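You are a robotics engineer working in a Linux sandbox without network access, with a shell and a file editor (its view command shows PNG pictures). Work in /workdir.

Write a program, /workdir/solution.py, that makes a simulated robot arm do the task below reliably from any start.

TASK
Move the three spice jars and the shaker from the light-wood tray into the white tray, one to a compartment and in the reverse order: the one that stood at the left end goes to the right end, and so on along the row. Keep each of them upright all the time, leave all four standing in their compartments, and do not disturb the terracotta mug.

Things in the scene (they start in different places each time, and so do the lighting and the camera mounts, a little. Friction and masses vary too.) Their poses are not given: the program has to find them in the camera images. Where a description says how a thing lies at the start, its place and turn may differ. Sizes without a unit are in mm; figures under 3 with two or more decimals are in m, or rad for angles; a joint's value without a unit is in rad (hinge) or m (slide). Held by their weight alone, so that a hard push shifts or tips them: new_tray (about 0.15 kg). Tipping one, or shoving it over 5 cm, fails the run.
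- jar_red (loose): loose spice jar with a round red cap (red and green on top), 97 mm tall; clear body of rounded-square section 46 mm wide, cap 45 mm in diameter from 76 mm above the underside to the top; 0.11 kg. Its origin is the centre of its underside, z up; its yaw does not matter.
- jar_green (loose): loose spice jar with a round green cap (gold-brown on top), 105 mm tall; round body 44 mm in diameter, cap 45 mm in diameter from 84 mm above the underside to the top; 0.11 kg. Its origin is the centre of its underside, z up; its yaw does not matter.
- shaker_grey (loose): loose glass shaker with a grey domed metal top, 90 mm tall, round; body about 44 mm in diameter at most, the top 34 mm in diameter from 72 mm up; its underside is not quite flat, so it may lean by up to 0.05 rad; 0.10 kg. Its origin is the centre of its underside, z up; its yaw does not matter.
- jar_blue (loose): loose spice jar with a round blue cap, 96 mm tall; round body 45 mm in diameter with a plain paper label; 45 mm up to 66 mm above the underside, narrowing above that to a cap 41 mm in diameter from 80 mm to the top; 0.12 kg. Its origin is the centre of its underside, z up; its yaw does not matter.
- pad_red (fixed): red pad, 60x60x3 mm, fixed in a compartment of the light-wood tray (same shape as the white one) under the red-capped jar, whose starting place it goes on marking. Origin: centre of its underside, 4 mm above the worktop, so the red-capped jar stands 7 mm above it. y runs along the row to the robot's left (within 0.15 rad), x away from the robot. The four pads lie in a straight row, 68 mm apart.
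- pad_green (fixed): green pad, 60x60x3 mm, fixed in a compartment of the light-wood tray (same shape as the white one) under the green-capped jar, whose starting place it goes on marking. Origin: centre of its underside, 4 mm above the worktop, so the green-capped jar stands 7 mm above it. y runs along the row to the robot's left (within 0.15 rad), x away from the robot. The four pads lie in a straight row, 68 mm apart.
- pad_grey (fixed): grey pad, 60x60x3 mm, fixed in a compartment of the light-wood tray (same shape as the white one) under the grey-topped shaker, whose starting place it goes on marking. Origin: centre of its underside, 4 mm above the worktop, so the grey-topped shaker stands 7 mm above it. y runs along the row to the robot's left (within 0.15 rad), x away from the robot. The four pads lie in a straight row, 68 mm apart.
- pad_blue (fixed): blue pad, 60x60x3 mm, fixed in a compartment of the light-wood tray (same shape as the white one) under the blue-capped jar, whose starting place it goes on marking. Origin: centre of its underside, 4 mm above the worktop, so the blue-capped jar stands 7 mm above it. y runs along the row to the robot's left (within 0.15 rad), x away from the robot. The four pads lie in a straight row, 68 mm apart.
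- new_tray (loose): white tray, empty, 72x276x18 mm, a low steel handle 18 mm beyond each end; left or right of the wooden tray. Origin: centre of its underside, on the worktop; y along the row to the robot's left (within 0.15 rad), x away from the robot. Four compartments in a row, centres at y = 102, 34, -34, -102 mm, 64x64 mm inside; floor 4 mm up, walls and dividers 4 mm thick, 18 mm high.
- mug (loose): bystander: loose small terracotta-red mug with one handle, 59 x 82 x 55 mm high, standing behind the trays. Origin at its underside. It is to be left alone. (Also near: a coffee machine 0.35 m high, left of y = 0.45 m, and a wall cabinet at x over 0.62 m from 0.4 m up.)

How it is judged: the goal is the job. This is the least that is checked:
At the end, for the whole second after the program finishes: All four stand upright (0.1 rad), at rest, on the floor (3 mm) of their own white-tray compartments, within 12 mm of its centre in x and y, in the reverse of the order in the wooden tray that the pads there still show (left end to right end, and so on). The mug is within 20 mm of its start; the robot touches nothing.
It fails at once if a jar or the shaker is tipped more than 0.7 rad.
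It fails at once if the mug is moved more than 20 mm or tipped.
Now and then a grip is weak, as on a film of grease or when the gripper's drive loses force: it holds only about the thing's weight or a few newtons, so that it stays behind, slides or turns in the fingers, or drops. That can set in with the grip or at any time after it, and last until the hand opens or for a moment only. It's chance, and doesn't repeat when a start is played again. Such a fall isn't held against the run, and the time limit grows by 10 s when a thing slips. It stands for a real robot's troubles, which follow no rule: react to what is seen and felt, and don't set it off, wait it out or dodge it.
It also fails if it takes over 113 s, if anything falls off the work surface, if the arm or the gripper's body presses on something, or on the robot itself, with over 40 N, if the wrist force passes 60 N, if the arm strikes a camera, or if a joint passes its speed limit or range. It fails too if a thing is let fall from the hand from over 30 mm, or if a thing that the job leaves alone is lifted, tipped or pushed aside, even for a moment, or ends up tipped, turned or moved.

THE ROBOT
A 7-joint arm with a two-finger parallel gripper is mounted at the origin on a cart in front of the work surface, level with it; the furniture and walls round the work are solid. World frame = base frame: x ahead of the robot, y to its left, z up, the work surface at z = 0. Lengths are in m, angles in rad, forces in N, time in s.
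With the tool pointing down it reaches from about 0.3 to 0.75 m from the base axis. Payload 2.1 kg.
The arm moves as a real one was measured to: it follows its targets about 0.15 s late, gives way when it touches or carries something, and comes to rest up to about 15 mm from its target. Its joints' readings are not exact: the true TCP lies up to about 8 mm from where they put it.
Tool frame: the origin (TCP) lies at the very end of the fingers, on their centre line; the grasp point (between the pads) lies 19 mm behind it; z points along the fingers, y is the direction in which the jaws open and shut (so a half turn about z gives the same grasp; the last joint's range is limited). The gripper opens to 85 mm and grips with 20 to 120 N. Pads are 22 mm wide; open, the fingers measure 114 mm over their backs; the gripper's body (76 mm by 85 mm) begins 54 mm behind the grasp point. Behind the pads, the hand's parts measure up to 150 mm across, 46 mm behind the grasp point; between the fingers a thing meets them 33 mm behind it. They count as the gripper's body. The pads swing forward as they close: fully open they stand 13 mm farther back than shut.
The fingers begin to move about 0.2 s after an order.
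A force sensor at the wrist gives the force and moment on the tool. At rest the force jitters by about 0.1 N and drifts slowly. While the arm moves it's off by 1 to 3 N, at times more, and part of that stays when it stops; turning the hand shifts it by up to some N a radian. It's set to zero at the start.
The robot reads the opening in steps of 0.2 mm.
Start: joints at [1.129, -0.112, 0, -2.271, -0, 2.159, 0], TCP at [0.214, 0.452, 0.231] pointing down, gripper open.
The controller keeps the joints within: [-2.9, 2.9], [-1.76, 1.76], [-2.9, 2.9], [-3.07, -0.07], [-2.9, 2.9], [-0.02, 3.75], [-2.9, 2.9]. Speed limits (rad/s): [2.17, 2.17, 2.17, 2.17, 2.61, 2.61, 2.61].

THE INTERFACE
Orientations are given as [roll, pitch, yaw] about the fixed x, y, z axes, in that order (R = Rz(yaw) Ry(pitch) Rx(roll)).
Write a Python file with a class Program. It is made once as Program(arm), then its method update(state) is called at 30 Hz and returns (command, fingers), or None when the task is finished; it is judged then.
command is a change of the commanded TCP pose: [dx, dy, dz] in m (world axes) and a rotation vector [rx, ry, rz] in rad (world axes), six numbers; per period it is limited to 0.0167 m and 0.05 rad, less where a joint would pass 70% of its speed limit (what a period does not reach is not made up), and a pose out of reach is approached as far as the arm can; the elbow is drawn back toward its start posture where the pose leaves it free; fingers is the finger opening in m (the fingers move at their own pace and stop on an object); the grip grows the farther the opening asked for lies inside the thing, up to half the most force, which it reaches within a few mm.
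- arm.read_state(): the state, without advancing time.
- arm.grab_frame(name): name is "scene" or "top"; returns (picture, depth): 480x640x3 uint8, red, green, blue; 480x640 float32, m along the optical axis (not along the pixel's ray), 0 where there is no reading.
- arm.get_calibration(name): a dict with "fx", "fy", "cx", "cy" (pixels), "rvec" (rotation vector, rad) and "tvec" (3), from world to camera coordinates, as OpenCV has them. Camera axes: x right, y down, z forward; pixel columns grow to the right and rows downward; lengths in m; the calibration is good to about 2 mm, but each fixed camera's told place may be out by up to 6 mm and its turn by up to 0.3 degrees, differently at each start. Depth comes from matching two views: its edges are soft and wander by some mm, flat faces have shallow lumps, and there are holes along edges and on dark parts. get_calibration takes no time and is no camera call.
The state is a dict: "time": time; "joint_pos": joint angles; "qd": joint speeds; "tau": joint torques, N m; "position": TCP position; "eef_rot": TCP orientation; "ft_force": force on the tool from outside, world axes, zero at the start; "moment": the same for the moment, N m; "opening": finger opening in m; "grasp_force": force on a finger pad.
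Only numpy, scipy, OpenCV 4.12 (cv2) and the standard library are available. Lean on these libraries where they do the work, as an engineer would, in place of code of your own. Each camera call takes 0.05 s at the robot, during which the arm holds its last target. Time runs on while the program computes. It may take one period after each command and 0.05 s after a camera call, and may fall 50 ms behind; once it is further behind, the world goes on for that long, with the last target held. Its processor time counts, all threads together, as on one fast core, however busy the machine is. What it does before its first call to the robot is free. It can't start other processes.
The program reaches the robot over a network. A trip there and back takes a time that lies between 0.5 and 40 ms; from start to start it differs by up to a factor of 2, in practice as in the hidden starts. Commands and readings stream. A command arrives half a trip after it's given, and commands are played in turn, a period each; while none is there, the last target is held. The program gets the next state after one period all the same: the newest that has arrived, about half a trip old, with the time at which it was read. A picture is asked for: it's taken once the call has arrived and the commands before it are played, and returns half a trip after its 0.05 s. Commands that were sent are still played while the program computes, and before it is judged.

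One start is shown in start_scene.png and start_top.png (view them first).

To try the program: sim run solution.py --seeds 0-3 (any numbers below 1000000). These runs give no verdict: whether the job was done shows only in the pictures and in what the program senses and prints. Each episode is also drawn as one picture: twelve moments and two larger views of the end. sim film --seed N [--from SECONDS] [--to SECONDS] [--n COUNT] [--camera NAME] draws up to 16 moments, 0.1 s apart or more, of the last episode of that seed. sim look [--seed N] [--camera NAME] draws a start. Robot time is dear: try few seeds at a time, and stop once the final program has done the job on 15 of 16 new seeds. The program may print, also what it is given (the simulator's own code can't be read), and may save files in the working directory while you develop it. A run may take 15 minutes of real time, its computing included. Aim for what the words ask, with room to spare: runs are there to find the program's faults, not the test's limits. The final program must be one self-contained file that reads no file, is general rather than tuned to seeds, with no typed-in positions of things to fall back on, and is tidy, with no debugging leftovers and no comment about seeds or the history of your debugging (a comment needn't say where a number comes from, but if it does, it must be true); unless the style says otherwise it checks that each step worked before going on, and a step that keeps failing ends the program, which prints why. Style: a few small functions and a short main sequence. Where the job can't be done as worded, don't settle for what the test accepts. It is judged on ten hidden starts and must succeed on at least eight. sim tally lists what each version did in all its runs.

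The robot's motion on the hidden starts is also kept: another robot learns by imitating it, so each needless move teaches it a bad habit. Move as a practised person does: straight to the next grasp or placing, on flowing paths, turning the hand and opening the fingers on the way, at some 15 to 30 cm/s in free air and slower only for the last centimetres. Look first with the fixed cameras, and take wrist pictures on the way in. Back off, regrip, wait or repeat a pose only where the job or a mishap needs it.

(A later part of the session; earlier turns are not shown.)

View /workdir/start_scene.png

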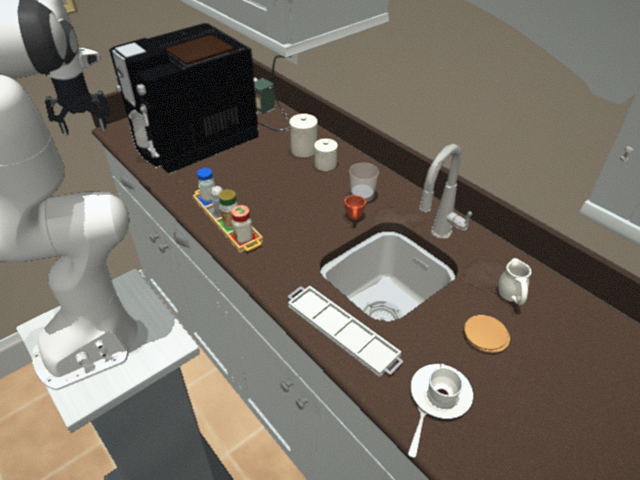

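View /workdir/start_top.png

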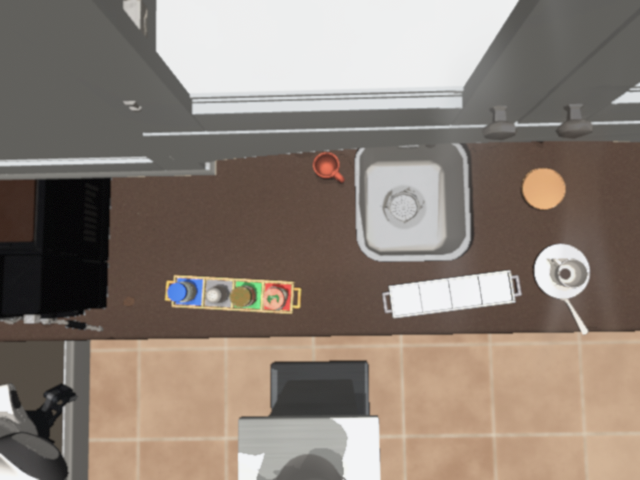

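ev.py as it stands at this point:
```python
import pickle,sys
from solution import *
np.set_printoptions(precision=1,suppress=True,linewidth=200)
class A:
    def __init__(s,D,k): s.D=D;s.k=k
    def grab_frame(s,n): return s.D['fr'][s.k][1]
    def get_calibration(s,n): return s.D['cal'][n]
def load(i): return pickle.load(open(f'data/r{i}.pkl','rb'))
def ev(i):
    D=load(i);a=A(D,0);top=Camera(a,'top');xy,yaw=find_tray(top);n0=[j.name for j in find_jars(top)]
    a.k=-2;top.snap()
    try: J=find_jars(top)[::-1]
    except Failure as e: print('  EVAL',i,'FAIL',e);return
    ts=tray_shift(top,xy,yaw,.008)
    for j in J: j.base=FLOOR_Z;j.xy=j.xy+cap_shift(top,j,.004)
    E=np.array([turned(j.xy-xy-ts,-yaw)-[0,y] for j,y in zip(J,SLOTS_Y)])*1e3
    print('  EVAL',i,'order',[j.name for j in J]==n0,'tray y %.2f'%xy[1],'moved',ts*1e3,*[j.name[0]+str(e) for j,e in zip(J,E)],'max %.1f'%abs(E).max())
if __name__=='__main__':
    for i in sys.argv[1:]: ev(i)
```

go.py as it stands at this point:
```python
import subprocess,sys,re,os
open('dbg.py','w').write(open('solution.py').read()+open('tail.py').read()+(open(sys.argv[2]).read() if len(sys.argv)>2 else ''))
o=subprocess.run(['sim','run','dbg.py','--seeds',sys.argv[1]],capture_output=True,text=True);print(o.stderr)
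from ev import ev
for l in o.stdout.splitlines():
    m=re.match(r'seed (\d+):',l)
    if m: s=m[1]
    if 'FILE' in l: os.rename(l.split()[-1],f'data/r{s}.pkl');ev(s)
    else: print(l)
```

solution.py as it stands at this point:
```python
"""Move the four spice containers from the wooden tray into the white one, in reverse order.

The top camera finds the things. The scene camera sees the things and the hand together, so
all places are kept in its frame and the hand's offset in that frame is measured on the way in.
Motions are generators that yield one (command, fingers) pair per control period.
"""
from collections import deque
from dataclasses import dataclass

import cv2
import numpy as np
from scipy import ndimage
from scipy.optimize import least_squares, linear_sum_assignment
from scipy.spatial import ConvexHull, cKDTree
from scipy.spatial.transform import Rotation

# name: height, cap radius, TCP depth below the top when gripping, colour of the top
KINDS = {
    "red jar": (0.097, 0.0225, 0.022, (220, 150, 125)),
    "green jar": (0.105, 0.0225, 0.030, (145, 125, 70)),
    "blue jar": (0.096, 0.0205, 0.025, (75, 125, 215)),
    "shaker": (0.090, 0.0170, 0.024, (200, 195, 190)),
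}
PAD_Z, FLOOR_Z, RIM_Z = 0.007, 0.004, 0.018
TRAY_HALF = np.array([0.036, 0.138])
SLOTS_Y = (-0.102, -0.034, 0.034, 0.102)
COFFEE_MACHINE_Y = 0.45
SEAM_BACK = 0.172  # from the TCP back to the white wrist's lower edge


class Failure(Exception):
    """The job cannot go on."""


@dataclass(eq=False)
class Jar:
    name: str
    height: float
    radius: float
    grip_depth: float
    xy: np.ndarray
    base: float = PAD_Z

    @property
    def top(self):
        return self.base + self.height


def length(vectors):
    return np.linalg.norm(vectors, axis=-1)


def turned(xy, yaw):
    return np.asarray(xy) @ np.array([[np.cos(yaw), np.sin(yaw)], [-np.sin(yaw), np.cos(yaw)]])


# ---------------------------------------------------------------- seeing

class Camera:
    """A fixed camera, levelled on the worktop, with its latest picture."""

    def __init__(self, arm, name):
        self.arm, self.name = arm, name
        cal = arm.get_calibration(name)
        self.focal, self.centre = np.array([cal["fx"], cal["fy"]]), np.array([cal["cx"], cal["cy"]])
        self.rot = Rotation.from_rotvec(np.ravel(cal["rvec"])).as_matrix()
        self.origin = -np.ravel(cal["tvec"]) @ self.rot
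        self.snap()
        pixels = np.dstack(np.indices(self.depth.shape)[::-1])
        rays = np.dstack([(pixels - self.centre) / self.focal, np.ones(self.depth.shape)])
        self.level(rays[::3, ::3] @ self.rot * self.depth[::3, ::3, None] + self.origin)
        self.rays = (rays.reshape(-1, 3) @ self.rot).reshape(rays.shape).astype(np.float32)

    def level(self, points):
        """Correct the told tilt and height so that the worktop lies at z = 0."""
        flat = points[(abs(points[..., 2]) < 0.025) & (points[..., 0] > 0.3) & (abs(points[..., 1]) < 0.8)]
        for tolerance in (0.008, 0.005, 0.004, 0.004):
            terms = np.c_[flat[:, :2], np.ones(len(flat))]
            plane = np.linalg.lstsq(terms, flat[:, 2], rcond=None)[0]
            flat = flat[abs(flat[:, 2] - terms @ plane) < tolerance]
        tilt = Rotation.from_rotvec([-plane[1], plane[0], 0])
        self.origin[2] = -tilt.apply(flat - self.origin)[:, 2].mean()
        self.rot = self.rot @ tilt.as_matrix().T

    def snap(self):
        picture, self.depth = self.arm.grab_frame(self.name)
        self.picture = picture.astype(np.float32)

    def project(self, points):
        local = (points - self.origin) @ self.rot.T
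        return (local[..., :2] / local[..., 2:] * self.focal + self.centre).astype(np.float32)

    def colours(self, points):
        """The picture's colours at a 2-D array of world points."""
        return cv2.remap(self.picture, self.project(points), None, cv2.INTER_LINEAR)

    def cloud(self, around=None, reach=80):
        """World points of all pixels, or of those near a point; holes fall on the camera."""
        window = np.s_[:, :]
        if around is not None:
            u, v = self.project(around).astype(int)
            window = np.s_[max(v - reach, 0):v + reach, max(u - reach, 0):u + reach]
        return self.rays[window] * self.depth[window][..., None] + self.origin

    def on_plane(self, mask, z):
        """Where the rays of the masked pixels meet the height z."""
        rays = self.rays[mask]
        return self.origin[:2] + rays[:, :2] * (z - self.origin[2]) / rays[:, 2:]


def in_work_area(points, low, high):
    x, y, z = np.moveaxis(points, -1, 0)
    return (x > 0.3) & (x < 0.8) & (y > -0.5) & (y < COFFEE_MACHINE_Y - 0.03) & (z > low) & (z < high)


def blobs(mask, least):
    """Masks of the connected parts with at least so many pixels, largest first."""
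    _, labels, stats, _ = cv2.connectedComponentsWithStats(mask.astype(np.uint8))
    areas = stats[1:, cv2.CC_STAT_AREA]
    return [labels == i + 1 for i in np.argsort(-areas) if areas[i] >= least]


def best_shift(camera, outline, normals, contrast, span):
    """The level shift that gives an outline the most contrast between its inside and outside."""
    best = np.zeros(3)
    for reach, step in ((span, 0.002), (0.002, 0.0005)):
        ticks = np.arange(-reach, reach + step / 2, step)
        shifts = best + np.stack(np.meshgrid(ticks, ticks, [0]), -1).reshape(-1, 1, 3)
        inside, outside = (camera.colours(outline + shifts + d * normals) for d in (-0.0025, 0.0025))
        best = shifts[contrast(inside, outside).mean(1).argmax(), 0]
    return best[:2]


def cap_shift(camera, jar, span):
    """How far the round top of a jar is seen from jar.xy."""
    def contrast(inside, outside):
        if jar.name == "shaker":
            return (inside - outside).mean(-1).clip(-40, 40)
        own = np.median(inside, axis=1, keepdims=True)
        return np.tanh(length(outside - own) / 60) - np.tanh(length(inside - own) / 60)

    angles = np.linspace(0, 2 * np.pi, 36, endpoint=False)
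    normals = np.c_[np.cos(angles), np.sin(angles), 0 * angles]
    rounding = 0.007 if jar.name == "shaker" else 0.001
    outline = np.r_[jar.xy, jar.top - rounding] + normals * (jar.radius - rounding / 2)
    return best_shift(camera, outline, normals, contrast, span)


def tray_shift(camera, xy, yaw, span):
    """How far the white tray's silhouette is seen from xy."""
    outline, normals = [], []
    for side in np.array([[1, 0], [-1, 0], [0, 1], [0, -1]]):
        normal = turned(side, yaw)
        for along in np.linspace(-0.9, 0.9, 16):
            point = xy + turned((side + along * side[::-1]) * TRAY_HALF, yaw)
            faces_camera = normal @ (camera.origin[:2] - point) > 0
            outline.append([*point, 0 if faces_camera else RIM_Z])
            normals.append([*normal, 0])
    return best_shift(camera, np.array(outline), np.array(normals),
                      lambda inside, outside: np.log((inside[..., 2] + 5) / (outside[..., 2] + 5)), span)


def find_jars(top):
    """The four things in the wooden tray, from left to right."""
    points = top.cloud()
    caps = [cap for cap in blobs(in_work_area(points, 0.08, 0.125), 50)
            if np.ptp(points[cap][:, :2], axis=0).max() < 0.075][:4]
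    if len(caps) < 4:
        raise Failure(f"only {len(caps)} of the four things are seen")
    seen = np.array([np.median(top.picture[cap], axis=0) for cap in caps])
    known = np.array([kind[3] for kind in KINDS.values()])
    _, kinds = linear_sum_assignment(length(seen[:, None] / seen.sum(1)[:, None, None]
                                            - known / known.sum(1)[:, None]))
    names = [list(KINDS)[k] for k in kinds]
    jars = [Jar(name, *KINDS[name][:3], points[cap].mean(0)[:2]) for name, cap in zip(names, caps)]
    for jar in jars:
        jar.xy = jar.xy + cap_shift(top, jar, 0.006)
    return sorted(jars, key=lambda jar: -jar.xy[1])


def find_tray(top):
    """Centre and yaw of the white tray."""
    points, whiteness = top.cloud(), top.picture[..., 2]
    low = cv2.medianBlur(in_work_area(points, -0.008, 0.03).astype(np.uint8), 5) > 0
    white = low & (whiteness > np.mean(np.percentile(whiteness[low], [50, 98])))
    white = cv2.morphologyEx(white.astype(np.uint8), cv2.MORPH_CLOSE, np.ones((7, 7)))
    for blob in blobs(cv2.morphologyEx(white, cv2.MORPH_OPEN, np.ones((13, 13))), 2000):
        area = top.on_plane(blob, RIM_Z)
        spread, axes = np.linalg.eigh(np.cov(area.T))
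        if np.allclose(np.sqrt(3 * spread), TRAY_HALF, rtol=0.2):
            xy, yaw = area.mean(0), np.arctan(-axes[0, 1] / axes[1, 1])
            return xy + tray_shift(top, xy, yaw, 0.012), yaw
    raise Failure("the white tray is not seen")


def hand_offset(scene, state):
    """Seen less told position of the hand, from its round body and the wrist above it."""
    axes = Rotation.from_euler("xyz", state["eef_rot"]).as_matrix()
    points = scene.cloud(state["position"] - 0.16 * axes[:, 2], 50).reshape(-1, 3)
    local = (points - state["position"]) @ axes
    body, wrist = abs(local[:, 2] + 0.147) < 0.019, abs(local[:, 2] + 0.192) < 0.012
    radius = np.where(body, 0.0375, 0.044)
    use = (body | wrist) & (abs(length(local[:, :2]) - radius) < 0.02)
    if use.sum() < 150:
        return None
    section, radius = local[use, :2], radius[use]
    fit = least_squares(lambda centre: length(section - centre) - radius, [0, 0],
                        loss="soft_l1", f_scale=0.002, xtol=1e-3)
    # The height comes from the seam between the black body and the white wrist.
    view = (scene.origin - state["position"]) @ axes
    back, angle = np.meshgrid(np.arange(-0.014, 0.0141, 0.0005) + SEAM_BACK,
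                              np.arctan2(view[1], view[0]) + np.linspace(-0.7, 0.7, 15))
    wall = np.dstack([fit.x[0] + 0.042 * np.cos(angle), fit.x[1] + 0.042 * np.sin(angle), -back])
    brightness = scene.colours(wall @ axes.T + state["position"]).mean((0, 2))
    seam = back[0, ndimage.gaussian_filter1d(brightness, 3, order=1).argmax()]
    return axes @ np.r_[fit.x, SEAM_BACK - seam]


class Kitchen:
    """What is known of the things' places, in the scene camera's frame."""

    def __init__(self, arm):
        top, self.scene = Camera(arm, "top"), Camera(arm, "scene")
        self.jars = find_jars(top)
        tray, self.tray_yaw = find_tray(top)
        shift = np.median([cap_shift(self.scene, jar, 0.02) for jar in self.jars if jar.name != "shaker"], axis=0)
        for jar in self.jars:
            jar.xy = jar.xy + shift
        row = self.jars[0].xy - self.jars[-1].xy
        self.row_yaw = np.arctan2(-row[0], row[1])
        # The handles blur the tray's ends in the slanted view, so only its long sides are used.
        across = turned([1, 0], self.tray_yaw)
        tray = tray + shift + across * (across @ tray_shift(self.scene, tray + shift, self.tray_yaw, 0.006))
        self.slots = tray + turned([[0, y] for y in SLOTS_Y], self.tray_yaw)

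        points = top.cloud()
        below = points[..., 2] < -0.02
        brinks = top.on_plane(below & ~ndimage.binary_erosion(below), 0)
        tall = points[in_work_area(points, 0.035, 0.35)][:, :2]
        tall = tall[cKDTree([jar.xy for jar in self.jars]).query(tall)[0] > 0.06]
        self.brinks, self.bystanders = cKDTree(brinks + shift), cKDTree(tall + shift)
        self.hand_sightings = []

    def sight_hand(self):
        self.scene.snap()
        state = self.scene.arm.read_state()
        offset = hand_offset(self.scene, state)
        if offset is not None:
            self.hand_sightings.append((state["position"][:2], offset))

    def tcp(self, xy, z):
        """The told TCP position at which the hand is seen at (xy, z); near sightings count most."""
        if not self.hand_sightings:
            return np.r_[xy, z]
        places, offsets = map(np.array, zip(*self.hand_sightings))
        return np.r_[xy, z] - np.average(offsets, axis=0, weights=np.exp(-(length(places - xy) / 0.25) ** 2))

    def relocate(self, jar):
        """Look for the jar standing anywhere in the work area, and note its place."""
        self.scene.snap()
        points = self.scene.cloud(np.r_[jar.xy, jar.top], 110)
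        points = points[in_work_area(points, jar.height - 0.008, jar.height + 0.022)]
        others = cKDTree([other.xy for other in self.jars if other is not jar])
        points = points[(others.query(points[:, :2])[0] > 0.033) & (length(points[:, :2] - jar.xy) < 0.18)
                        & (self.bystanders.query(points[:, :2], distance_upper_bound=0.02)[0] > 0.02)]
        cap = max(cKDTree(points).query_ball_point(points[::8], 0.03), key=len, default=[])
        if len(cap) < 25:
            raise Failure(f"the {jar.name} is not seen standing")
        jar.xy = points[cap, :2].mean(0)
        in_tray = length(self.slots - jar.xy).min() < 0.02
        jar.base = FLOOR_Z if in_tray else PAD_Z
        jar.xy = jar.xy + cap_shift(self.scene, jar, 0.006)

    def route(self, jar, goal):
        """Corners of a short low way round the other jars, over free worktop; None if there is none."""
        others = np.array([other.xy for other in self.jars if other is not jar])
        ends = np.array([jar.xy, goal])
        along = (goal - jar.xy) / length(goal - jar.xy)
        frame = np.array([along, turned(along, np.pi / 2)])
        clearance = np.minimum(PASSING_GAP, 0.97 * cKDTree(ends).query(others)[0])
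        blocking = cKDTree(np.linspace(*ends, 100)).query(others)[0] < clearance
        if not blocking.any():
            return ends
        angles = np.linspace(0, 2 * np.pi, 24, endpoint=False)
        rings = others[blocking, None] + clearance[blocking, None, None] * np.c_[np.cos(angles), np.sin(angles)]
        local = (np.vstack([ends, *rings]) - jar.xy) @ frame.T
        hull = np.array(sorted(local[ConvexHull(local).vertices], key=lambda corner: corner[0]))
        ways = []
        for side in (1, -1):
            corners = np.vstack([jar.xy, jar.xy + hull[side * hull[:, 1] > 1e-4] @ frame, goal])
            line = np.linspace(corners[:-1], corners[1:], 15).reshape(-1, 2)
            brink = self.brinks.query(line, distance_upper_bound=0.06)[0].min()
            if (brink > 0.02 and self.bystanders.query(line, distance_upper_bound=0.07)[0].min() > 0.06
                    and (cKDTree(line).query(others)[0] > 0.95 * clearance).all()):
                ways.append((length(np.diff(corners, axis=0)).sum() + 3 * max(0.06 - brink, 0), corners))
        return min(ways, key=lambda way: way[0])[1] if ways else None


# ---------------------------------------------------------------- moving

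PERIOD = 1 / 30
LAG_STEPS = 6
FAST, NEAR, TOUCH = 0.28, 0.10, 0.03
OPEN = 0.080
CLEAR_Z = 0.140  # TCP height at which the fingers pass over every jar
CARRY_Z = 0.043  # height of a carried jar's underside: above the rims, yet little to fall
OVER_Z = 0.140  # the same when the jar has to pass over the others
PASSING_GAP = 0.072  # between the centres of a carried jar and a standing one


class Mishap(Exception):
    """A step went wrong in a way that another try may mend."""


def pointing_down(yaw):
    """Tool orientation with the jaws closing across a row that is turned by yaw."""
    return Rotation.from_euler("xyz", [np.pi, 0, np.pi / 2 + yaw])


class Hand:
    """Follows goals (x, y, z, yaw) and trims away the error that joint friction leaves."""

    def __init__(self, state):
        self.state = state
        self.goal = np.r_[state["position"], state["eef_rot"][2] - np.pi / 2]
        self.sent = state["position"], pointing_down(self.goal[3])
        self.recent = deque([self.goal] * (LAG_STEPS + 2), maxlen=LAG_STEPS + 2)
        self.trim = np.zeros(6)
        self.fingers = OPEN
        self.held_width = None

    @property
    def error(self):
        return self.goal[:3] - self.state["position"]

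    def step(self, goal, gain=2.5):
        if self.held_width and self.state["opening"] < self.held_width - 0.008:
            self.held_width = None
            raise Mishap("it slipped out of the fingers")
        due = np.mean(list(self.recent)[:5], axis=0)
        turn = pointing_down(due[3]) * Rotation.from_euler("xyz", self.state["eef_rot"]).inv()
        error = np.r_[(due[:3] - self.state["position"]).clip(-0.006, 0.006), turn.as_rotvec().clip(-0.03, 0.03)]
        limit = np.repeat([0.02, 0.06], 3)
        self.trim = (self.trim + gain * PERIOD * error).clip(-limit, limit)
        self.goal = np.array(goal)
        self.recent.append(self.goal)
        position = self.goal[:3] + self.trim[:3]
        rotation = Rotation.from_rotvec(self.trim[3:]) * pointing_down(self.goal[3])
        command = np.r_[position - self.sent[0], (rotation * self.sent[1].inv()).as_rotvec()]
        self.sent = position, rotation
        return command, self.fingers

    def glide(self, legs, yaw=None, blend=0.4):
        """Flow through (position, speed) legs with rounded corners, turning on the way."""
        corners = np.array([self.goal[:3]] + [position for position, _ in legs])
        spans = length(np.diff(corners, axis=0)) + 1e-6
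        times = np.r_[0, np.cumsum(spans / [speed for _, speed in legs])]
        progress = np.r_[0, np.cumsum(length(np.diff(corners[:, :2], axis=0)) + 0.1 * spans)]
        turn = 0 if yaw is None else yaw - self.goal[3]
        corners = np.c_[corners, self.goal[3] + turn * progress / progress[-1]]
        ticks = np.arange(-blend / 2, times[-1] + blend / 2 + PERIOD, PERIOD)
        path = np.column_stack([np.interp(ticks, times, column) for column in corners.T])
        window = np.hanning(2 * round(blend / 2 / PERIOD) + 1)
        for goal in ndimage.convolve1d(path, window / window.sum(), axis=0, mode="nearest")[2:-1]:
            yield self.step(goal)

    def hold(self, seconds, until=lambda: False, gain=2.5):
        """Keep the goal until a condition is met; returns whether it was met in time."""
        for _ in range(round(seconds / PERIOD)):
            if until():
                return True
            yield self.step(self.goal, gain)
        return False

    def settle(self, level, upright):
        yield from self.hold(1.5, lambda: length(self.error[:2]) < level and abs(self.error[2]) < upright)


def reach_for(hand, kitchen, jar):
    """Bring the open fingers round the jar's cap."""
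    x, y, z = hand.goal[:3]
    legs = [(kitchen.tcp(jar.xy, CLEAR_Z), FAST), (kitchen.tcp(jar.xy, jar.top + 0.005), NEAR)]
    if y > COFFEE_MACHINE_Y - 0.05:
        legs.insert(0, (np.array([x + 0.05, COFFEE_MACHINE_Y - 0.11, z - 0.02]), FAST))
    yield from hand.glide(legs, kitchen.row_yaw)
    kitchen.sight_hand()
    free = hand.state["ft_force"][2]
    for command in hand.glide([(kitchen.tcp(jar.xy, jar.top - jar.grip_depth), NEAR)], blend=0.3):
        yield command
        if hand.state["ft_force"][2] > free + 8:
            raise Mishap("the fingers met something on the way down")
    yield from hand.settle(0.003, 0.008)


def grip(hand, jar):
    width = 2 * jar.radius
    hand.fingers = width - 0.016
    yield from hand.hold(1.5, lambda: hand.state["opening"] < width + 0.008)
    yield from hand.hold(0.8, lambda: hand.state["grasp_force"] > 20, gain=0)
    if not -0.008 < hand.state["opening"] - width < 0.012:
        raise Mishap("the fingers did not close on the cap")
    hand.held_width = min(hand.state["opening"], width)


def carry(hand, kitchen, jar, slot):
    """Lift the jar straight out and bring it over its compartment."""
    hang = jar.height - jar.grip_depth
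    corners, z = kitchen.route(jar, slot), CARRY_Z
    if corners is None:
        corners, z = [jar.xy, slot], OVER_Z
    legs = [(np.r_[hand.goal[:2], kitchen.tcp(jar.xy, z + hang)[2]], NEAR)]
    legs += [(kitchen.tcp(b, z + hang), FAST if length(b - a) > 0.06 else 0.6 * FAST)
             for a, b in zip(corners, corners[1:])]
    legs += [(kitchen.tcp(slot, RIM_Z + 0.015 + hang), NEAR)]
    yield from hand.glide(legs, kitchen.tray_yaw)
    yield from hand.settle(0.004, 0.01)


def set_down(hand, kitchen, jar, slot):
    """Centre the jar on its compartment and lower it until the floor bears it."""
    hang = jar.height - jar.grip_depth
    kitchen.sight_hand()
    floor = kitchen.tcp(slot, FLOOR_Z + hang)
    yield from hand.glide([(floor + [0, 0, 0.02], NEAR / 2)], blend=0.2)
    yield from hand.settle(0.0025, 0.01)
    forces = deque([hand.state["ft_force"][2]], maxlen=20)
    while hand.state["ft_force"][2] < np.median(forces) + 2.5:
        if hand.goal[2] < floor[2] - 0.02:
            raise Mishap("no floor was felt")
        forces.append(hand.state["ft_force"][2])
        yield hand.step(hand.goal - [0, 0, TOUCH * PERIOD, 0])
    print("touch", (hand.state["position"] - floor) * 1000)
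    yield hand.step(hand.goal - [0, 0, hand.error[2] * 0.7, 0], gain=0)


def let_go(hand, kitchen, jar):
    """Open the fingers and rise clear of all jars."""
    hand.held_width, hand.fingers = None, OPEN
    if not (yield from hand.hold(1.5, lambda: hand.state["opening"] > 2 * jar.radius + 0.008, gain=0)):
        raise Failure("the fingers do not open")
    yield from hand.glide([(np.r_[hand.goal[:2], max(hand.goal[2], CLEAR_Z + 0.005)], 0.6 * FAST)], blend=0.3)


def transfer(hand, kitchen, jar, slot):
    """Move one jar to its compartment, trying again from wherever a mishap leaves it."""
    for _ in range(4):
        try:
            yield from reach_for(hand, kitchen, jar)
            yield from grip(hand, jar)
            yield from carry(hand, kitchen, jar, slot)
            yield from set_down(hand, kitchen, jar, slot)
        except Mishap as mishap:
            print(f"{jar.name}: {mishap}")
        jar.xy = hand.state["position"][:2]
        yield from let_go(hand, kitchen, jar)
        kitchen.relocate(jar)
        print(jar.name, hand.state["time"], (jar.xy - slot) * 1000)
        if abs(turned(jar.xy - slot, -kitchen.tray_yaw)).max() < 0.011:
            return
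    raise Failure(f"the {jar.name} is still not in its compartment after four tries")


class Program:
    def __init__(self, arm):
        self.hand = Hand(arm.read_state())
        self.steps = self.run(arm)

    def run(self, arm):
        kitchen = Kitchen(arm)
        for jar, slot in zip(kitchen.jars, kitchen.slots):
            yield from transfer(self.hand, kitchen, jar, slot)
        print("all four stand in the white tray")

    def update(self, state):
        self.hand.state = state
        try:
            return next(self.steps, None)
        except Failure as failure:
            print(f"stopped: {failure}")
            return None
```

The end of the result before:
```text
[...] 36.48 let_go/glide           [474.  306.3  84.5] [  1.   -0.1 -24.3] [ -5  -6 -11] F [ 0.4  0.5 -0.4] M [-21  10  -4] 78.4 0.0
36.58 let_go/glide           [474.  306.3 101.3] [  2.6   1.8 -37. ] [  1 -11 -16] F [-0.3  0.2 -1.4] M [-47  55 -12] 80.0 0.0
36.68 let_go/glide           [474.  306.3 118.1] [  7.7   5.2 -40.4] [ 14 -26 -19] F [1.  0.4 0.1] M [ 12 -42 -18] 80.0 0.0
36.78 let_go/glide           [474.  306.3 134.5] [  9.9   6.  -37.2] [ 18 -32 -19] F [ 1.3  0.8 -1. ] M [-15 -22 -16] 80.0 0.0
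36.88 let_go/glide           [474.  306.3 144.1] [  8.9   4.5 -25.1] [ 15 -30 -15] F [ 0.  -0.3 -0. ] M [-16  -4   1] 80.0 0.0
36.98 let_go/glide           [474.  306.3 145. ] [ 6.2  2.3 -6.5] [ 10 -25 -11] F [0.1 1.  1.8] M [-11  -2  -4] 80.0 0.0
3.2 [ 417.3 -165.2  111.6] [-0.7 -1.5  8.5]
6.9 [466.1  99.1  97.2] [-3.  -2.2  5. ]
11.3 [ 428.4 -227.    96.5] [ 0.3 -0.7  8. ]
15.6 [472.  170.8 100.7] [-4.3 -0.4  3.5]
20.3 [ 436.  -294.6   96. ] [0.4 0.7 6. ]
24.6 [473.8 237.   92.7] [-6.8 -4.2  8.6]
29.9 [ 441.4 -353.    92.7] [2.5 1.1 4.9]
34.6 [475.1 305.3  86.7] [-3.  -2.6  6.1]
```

```bash
cd /workdir; cat > id.py <<'E'
from ev import *
np.set_printoptions(precision=3)
DH=[(0,.333,0),(0,0,-1),(0,.316,1),(.0825,0,1),(-.0825,.384,-1),(0,0,1),(.088,0,1)]
def jac(q,tcp):
    R=np.eye(3);p=np.zeros(3);c=[]
    for (a,d,t),x in zip(DH,q):
        p=p+a*R[:,0];R=R@Rotation.from_euler('XZ',[t*np.pi/2,x]).as_matrix();p=p+d*R[:,2];c.append(np.r_[np.cross(R[:,2],tcp-p),R[:,2]])
    return np.array(c).T
for lag in(0,.033,.066,.1):
  X=[];Y=[]
  for s in(1,2):
    L=load(s)['log'];t=np.array([l[0]['time'] for l in L]);qd=np.array([l[0]['qd'] for l in L]);qdd=np.gradient(ndimage.gaussian_filter1d(qd,1,axis=0),t+np.arange(len(t))*1e-6,axis=0)
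    C=np.array([np.r_[l[1],l[2]] for l in L]);C=np.array([np.interp(t-lag,t,c) for c in C.T]).T
    for i,l in enumerate(L):
        if i<5 or i>len(L)-5 or np.diff(t[i-4:i+3]).max()>.05: continue
        st=l[0];c=C[i];J=jac(st['joint_pos'],st['position']);W=np.array([1,1,1,.25,.25,.25])
        e=np.r_[c[:3]+c[4:7]-st['position'],(Rotation.from_rotvec(c[7:])*pointing_down(c[3])*Rotation.from_euler('xyz',st['eef_rot']).inv()).as_rotvec()]
        X.append(W[:,None]*np.hstack([J*qd[i],J*qdd[i],J*np.tanh(qd[i]/.02)]));Y.append(W*e)
  X=np.vstack(X);Y=np.hstack(Y);w=np.linalg.lstsq(X,Y,rcond=None)[0];print(lag,'\n',w.reshape(3,7),(Y-X@w).reshape(-1,6).std(0)*1e3)
  w=np.linalg.lstsq(X[:,:14],Y,rcond=None)[0];print('nofric',(Y-X[:,:14]@w).reshape(-1,6).std(0)*1e3)
E
python3 id.py
cat > hj.py <<'E'
from ev import *
rows=[]
for s in sys.argv[1:]:
    D=load(s);a=A(D,1);sc=Camera(a,'scene');row=[];r2=[]
    for (st,o,k),(n,_),sl in zip([x for x in D['off'] if x[0]['opening']<.06],D['jars'],D['slots']):
      for kk,r in((k,row),(k+1,r2)):
        a.k=kk;sc.snap();uv=sc.project(np.r_[sl,.07]);im=cv2.resize(cv2.getRectSubPix(sc.picture[...,::-1].astype('u1'),(60,90),tuple(map(float,uv))),None,fx=4,fy=4,interpolation=cv2.INTER_CUBIC)
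        an=np.linspace(0,6.28,24)
        if kk>k:
          for z in(.004,.004+KINDS[n][0]):
            for p in sc.project(np.c_[sl[0]+.0225*np.cos(an),sl[1]+.0225*np.sin(an),an*0+z]): cv2.circle(im,tuple(((p-uv)*4+[119.5,179.5]).astype(int).tolist()),1,(255,0,255))
        r.append(im)
    rows.append(np.hstack(row+r2))
cv2.imwrite('a.png',np.vstack(rows))
E
python3 hj.py 1 2
```

View /workdir/a.png

```text
0 
 [[0.156 0.204 0.15  0.198 0.164 0.212 0.17 ]
 [0.01  0.022 0.017 0.016 0.006 0.023 0.014]
 [0.001 0.    0.003 0.001 0.016 0.018 0.023]] [4.613 3.702 4.657 2.704 3.378 2.444]
nofric [4.895 3.99  4.367 3.351 3.707 2.633]
0.033 
 [[0.126 0.184 0.122 0.175 0.132 0.19  0.14 ]
 [0.009 0.018 0.012 0.012 0.003 0.019 0.01 ]
 [0.    0.    0.003 0.001 0.017 0.018 0.023]] [4.023 2.818 3.822 2.54  3.066 2.287]
nofric [4.302 3.169 3.509 3.195 3.439 2.494]
0.066 
 [[ 0.096  0.162  0.093  0.151  0.101  0.166  0.11 ]
 [ 0.007  0.014  0.008  0.009  0.001  0.015  0.007]
 [-0.     0.     0.002  0.001  0.017  0.018  0.022]] [3.562 2.246 3.192 2.415 2.804 2.176]
nofric [3.83  2.661 2.86  3.069 3.22  2.403]
0.1 
 [[ 0.063  0.136  0.062  0.123  0.068  0.14   0.079]
 [ 0.006  0.01   0.005  0.005 -0.001  0.011  0.004]
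 [-0.001  0.     0.002  0.001  0.017  0.018  0.022]] [3.213 1.95  2.765 2.329 2.59  2.099]
nofric [3.461 2.405 2.423 2.969 3.049 2.349]
```

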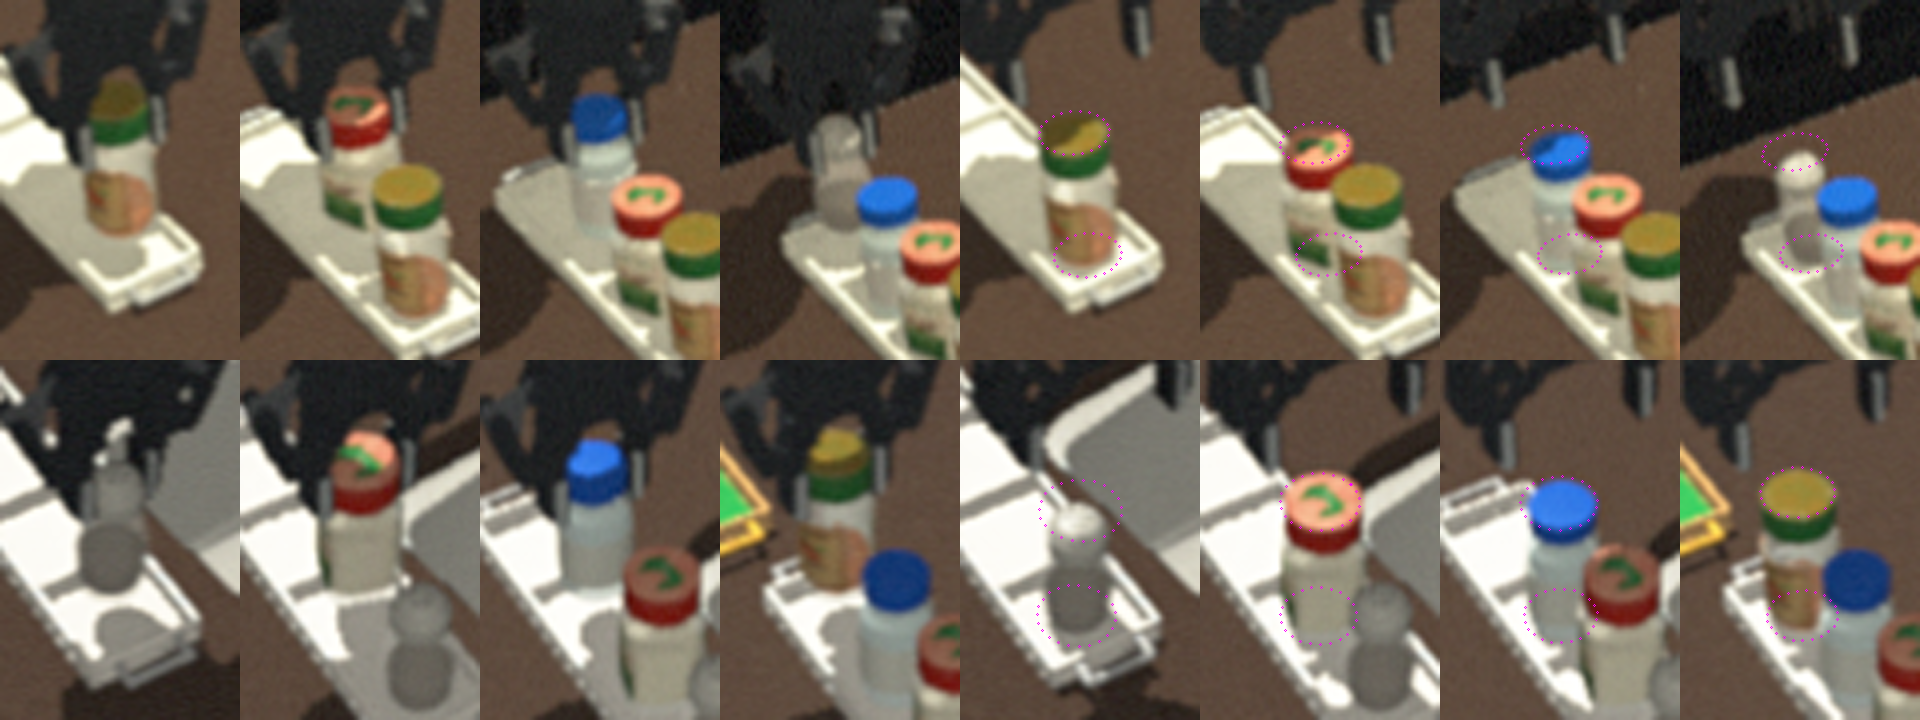

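```bash
cd /workdir; python3 - <<'E'
s=open('solution.py').read()
s=s.replace("SEAM_BACK = 0.172","SEAM_BACK = 0.178")
a=s.index("    def sight_hand");b=s.index("        offset = hand_offset(")
s=s[:a]+'''    def sight_hand(self):
        """Note the hand's offset, with its pose taken back to the moment of the picture."""
        self.scene.snap()
        state = dict(self.scene.arm.read_state())
        state["position"] = state["position"] - PICTURE_AGE * jacobian(state)[:3] @ state["qd"]
'''+s[b:]
s=s.replace("\n\n\nclass Failure",'''
PICTURE_AGE = 0.025  # of a picture, against the state read just after it
# Modified Denavit-Hartenberg rows of the arm: a, d, twist in quarter turns.
LINKS = ((0, 0.333, 0), (0, 0, -1), (0, 0.316, 1), (0.0825, 0, 1), (-0.0825, 0.384, -1), (0, 0, 1), (0.088, 0, 1))


class Failure''')
s=s.replace('''# ---------------------------------------------------------------- seeing''','''def jacobian(state):
    """TCP velocity and spin per unit speed of each joint."""
    twists = [np.pi / 2 * link[2] for link in LINKS]
    turns = Rotation.from_euler("XZ", np.c_[twists, state["joint_pos"]]).as_matrix()
    frame, origin, origins, axes = np.eye(3), np.zeros(3), [], []
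    for (a, d, _), turn in zip(LINKS, turns):
        origin = origin + a * frame[:, 0] + d * frame @ turn[:, 2]
        frame = frame @ turn
        origins.append(origin)
        axes.append(frame[:, 2])
    return np.c_[np.cross(axes, state["position"] - np.array(origins)), axes].T


# ---------------------------------------------------------------- seeing''')
s=s.replace("LAG_STEPS = 6\n","LAG_STEPS = 6\nBLEND = np.hanning(15)[1:-1] / 7  # smoothing weights that round the corners of a path\nFRICTION_LAG = np.array([0, 0, 0, 0, 0.012, 0.018, 0.02])  # by which a moving joint trails its target\n")
s=s.replace("0.28, 0.10, 0.03","0.28, 0.10, 0.035")
a=s.index("class Hand:")
s=s[:a]+'''class Hand:
    """Follows a goal (x, y, z, yaw) on a smoothed path and makes up for joint friction."""

    def __init__(self, state):
        self.state = state
        self.goal = np.r_[state["position"], state["eef_rot"][2] - np.pi / 2]
        self.goals = deque([self.goal] * len(BLEND), maxlen=len(BLEND))
        self.path = deque([self.goal] * (LAG_STEPS + 2), maxlen=LAG_STEPS + 2)
        self.sent = state["position"], pointing_down(self.goal[3])
        self.trim, self.lead = np.zeros(6), np.zeros(7)
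        self.fingers = OPEN
        self.held_width = None

    @property
    def error(self):
        return self.goal[:3] - self.state["position"]

    def step(self, goal, gain=2.5):
        """One period's command; the gain is that of the trim on the tracking error."""
        if self.held_width and self.state["opening"] < self.held_width - 0.008:
            raise Mishap("it slipped out of the fingers")
        due = np.mean(list(self.path)[:5], axis=0)
        turn = pointing_down(due[3]) * Rotation.from_euler("xyz", self.state["eef_rot"]).inv()
        error = np.r_[due[:3] - self.state["position"], turn.as_rotvec()]
        limit = np.repeat([0.005, 0.02], 3)
        self.trim = (self.trim + gain * PERIOD * error.clip(-limit, limit)).clip(-4 * limit, 4 * limit)

        self.goal = goal
        self.goals.append(goal)
        pose = BLEND @ np.array(self.goals)
        motion = jacobian(self.state)
        joint_steps = np.linalg.pinv(motion) @ np.insert(pose - self.path[-1], 3, [0, 0])
        self.lead = (self.lead + (4 * joint_steps).clip(-0.008, 0.008)).clip(-FRICTION_LAG, FRICTION_LAG)
        self.path.append(pose)

        extra = self.trim + motion @ self.lead
        position, rotation = pose[:3] + extra[:3], Rotation.from_rotvec(extra[3:]) * pointing_down(pose[3])
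        move, turn = position - self.sent[0], (rotation * self.sent[1].inv()).as_rotvec()
        share = 1 / max(1, length(move) / 0.016, length(turn) / 0.045)
        self.sent = self.sent[0] + share * move, Rotation.from_rotvec(share * turn) * self.sent[1]
        return share * np.r_[move, turn], self.fingers

    def go(self, position, speed, yaw=None):
        """Lead the goal along a line; the arm is still on its way when this ends."""
        end = np.r_[position, self.goal[3] if yaw is None else yaw]
        seconds = max(length(end[:3] - self.goal[:3]) / speed, abs(end[3] - self.goal[3]), PERIOD)
        for goal in np.linspace(self.goal, end, round(seconds / PERIOD) + 1)[1:]:
            yield self.step(goal)

    def halt(self):
        """Drop the rest of the path, and stay at the height that the arm has reached."""
        self.goal = self.path[-1].copy()
        self.goal[2] = max(self.goal[2], self.state["position"][2] - 0.001)
        self.goals.extend([self.goal] * len(self.goals))
        self.path.extend([self.goal] * len(self.path))

    def hold(self, seconds, until=lambda: False, gain=2.5):
        """Keep the goal until a condition is met; returns whether it was met in time."""
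        for _ in range(round(seconds / PERIOD)):
            if until():
                return True
            yield self.step(self.goal, gain)
        return False

    def settle(self, level, upright):
        yield from self.hold(1.5, lambda: length(self.error[:2]) < level and abs(self.error[2]) < upright)

    def guarded(self, motion):
        """Run a motion that is meant to touch nothing."""
        free = self.state["ft_force"]
        for command in motion:
            yield command
            if length(self.state["ft_force"] - free) > 12:
                raise Mishap("something was in the way")


def reach_for(hand, kitchen, jar):
    """Bring the open fingers round the jar's cap."""
    yield from hand.go(kitchen.tcp(jar.xy, CLEAR_Z), FAST, kitchen.row_yaw)
    yield from hand.go(kitchen.tcp(jar.xy, jar.top - jar.grip_depth + 0.006), 0.8 * NEAR)
    kitchen.sight_hand()
    yield from hand.go(kitchen.tcp(jar.xy, jar.top - jar.grip_depth), NEAR)
    yield from hand.settle(0.004, 0.010)


def grip(hand, jar):
    width = 2 * jar.radius
    hand.fingers = width - 0.016
    yield from hand.hold(1.5, lambda: hand.state["opening"] < width + 0.008)
    yield from hand.hold(0.5, lambda: hand.state["grasp_force"] > 20, gain=0)
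    if not -0.008 < hand.state["opening"] - width < 0.012:
        raise Mishap("the fingers did not close on the cap")
    hand.held_width = min(hand.state["opening"], width)


def carry(hand, kitchen, jar, slot):
    """Lift the jar straight out and bring it over its compartment."""
    corners, z = kitchen.route(jar, slot), CARRY_Z + jar.hang
    if corners is None:
        corners, z = np.array([jar.xy, slot]), OVER_Z + jar.hang
    yield from hand.go(np.r_[hand.goal[:2], kitchen.tcp(jar.xy, z)[2]], NEAR)
    marks = np.r_[0, np.cumsum(length(np.diff(corners, axis=0)))]
    goals = np.c_[[kitchen.tcp(corner, z) for corner in corners],
                  np.interp(marks, marks[[0, -1]], [hand.goal[3], kitchen.tray_yaw])]
    done = 0
    while done < marks[-1]:
        done += PERIOD * min(FAST, NEAR + 2.5 * min(done, marks[-1] - done))
        yield hand.step(np.array([np.interp(done, marks, column) for column in goals.T]))
    yield from hand.go(kitchen.tcp(slot, CARRY_Z + jar.hang), NEAR)
    yield from hand.go(kitchen.tcp(slot, RIM_Z + 0.008 + jar.hang), 0.8 * TOUCH)
    kitchen.sight_hand()
    yield from hand.go(kitchen.tcp(slot, RIM_Z + 0.006 + jar.hang), NEAR)
    yield from hand.settle(0.003, np.inf)


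def set_down(hand, jar):
    """Lower the jar until something bears it."""
    floor = hand.goal[2] - (RIM_Z + 0.006 - FLOOR_Z)
    forces = deque([hand.state["ft_force"][2]], maxlen=20)
    while hand.state["ft_force"][2] < np.median(forces) + 3:
        if hand.state["position"][2] < floor - 0.015:
            raise Mishap("no floor was felt")
        forces.append(hand.state["ft_force"][2])
        yield hand.step(hand.goal - [0, 0, TOUCH * PERIOD, 0])
    hand.halt()
    print("touch", -hand.error[:2] * 1000, round((hand.state["position"][2] - floor) * 1000, 1))


def let_go(hand, jar, onward):
    """Open the fingers, rise clear of all jars and set off toward the next one, if any."""
    hand.held_width, hand.fingers = None, OPEN
    if not (yield from hand.hold(1.5, lambda: hand.state["opening"] > 2 * jar.radius + 0.004, gain=0)):
        raise Failure("the fingers do not open")
    yield from hand.go(np.r_[hand.goal[:2], max(hand.goal[2], CLEAR_Z + 0.005)], 0.7 * FAST)
    if onward is None:
        yield from hand.settle(0.01, 0.008)
    else:
        way = onward.xy - hand.goal[:2]
        yield from hand.go(hand.goal[:3] + np.r_[way * min(1, 0.1 / length(way)), 0], FAST)


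def transfer(hand, kitchen, jar, slot, following):
    """Move one jar to its compartment, trying again from wherever a mishap leaves it."""
    for _ in range(4):
        onward = following
        try:
            yield from hand.guarded(reach_for(hand, kitchen, jar))
            yield from grip(hand, jar)
            yield from hand.guarded(carry(hand, kitchen, jar, slot))
            yield from set_down(hand, jar)
        except Mishap as mishap:
            print(f"{jar.name}: {mishap}", hand.state["time"])
            hand.halt()
            onward = None
        jar.xy = hand.state["position"][:2]
        yield from let_go(hand, jar, onward)
        kitchen.relocate(jar)
        print(jar.name, hand.state["time"], (jar.xy - slot) * 1000)
        if abs(turned(jar.xy - slot, -kitchen.tray_yaw)).max() < 0.014:
            return
    raise Failure(f"the {jar.name} is still not in its compartment after four tries")


class Program:
    def __init__(self, arm):
        self.hand = Hand(arm.read_state())
        self.steps = self.run(arm)

    def run(self, arm):
        hand, kitchen = self.hand, Kitchen(arm)
        x, y, z, yaw = hand.goal
        past_machine = [x + 0.05, min(y, COFFEE_MACHINE_Y - 0.11), z - 0.02]
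        yield from hand.go(past_machine, FAST, 0.7 * yaw + 0.3 * kitchen.row_yaw)
        for jar, slot, following in zip(kitchen.jars, kitchen.slots, kitchen.jars[1:] + [None]):
            yield from transfer(hand, kitchen, jar, slot, following)
        print("all four stand in the white tray")

    def update(self, state):
        self.hand.state = state
        try:
            return next(self.steps, None)
        except Failure as failure:
            print(f"stopped: {failure}")
            return None
'''
s=s.replace("yield from hand.guarded(carry(hand, kitchen, jar, slot))","yield from carry(hand, kitchen, jar, slot)")
s=s.replace('''        return self.base + self.height
''','''        return self.base + self.height

    @property
    def hang(self):
        """How far the underside lies below the TCP when the jar is held."""
        return self.height - self.grip_depth
''').replace("0.0225, 0.030","0.0225, 0.026")
open('solution.py','w').write(s)
E
sed -i 's/^        yield from h.glide.*/        yield from h.go(np.r_[h.goal[:2],.2],.3); yield from h.go([.27,.2*(-1 if DBG["slots"][:,1].mean()>0 else 1),.22],.35)/; s/h.hold(.3)/h.hold(.5)/; s/ph\[2:\]/ph[2:][-2:]/' tail.py
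cat >> ev.py <<'E'
E
python3 - <<'E'
s=open('/workdir/ev.py').read()
s=s.replace("    a.k=-2;","    w=[round(l[0]['time'],1) for l in D['log'] if ('carry' in l[3] or 'set_down' in l[3]) and l[0]['grasp_force']<40]\n    if w: print('  WEAK',len(w),w[0],w[-1])\n    a.k=-2;")
open('/workdir/ev.py','w').write(s)
E
python3 go.py 3-8
```

```text

seed 3: ran (38.65 s, 0.18 s of it while the program computed)
  peaks (forces smoothed over 0.04 s; joint_speed as a share of its limit): {'wrist_N': 9.95, 'joint_speed': 0.4}
  printed:
    touch [1.8 0.3] -0.7
    red jar 8.625 [2.9 2.1]
    touch [0.  0.3] -0.7
    blue jar 16.35 [ -6.8 -11.9]
    touch [0.5 0.5] -2.5
    green jar 25.0333 [-2.  -4.6]
    touch [-0.6  0.1] -1.8
    shaker 34.9917 [-14.  -12.4]
    all four stand in the white tray
    END 35.0
  WEAK 1 28.5 28.5
  EVAL 3 order True tray y 0.17 moved [0. 0.] r[2.5 0.3] b[ 0.5 -2.6] g[-0.6 -5.6] s[ -3.2 -15.7] max 15.7
seed 4: ran (36.78 s, 0.2 s of it while the program computed)
  peaks (forces smoothed over 0.04 s; joint_speed as a share of its limit): {'wrist_N': 9.22, 'joint_speed': 0.36}
  printed:
    touch [-1.7  1.6] -1.3
    blue jar 10.1 [-3.5 -2.5]
    touch [-0.1  0.1] 1.6
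    shaker 18.925 [-10.2  -4.7]
    touch [ 0. -0.] -1.1
    green jar 26.5833 [-2.8 -0.4]
    touch [ 1.5 -0.7] -0.4
    red jar 33.3417 [ 0.5 -1.1]
    all four stand in the white tray
    END 33.3
  WEAK 78 13.6 32.3
  EVAL 4 order True tray y -0.26 moved [0.  0.5] b[-1.5 -0.2] s[-5.8  4.7] g[-1.2  1.9] r[ 2.6 -1.6] max 5.8
seed 5: ran (44.19 s, 0.26 s of it while the program computed)
  peaks (forces smoothed over 0.04 s; joint_speed as a share of its limit): {'wrist_N': 7.91, 'joint_speed': 0.48}
  printed:
    touch [1.2 0.1] -3.6
    shaker 8.75 [ -1.7 -15.6]
    touch [ 1.1 -0.1] 0.5
    shaker 14.1417 [5.  6.9]
    touch [-0.7 -1.2] -1.2
    blue jar 21.9667 [-1.4 -5. ]
    touch [-0.8 -2.3] 5.1
    green jar 30.3917 [-3.9 -2.8]
    touch [-1.2 -0.6] -2.3
    red jar 40.2167 [-4.8 -3.8]
    all four stand in the white tray
    END 40.2
  WEAK 5 4.2 26.8
  EVAL 5 order True tray y 0.23 moved [0.5 0. ] s[2.  8.6] b[-0.5 -3.9] g[-0.7 -4. ] r[-1.6 -1.6] max 8.6
seed 6: ran (37.08 s, 0.14 s of it while the program computed)
  peaks (forces smoothed over 0.04 s; joint_speed as a share of its limit): {'wrist_N': 9.57, 'joint_speed': 0.36}
  printed:
    touch [-0.7  0.5] -3.2
    red jar 9.1 [-1.5 -6.3]
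    green jar: it slipped out of the fingers 12.7667
    green jar 13.7333 [  2.8 411.2]
    touch [-0.1  0.1] 0.1
    green jar 20.4583 [-0.3  0.2]
    touch [ 0.2 -0.1] 0.5
    blue jar 27.65 [-0.4 -1.5]
    touch [ 1.6 -0.5] 1.3
    shaker 33.8667 [1.3 4.9]
    all four stand in the white tray
    END 33.9
  WEAK 119 4.2 29.8
  EVAL 6 order True tray y -0.20 moved [0. 1.] r[-1.8 -5.4] g[-0.3  2.5] b[-0.6  1.7] s[0.1 1.7] max 5.4
seed 7: ran (30.39 s, 0.17 s of it while the program computed)
  peaks (forces smoothed over 0.04 s; joint_speed as a share of its limit): {'wrist_N': 6.76, 'joint_speed': 0.39}
  printed:
    touch [ 1. -0.] -3.5
    green jar 8.4583 [-2. -2.]
    touch [-1.2 -0.5] -2.2
    blue jar 15.8833 [-5.2 -5. ]
    red jar: it slipped out of the fingers 19.25
    red jar 20.1833 [ -54.3 -478.5]
    touch [-1.7 -1.9] 10.7
    stopped: the red jar is not seen standing
    END 27.1
  WEAK 16 18.8 21.9
  EVAL 7 order False tray y 0.16 moved [0. 0.] s[ -98.9 -398.3] g[ -0.7 -68.2] b[ -0.9 -80.7] r[  -3.4 -105.5] max 398.3
seed 8: ran (37.37 s, 0.19 s of it while the program computed)
  peaks (forces smoothed over 0.04 s; joint_speed as a share of its limit): {'wrist_N': 9.32, 'joint_speed': 0.43}
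  printed:
    touch [-2.3  2.2] 0.2
    red jar 9.7833 [-2.2  0.8]
    touch [0.4 0.1] -1.6
    green jar 18.775 [-0.6  2.5]
    touch [ 0.3 -0.2] -2.1
    shaker 27.0 [-6.8 -5.6]
    touch [ 1.  -0.5] -0.2
    blue jar 33.9583 [-6.8 -9.1]
    all four stand in the white tray
    END 34.0
  WEAK 1 21.9 21.9
  EVAL 8 order True tray y -0.27 moved [0. 0.] r[-1.8  2.3] g[0.6 3.2] s[-0.1  6.3] b[0.7 0.7] max 6.3
seed 3 drawn, picture: /workdir/pics/film_16_3.png
seed 4 drawn, picture: /workdir/pics/film_16_4.png
seed 5 drawn, picture: /workdir/pics/film_16_5.png
seed 6 drawn, picture: /workdir/pics/film_16_6.png
seed 7 drawn, picture: /workdir/pics/film_16_7.png
seed 8 drawn, picture: /workdir/pics/film_16_8.png
6 run
```

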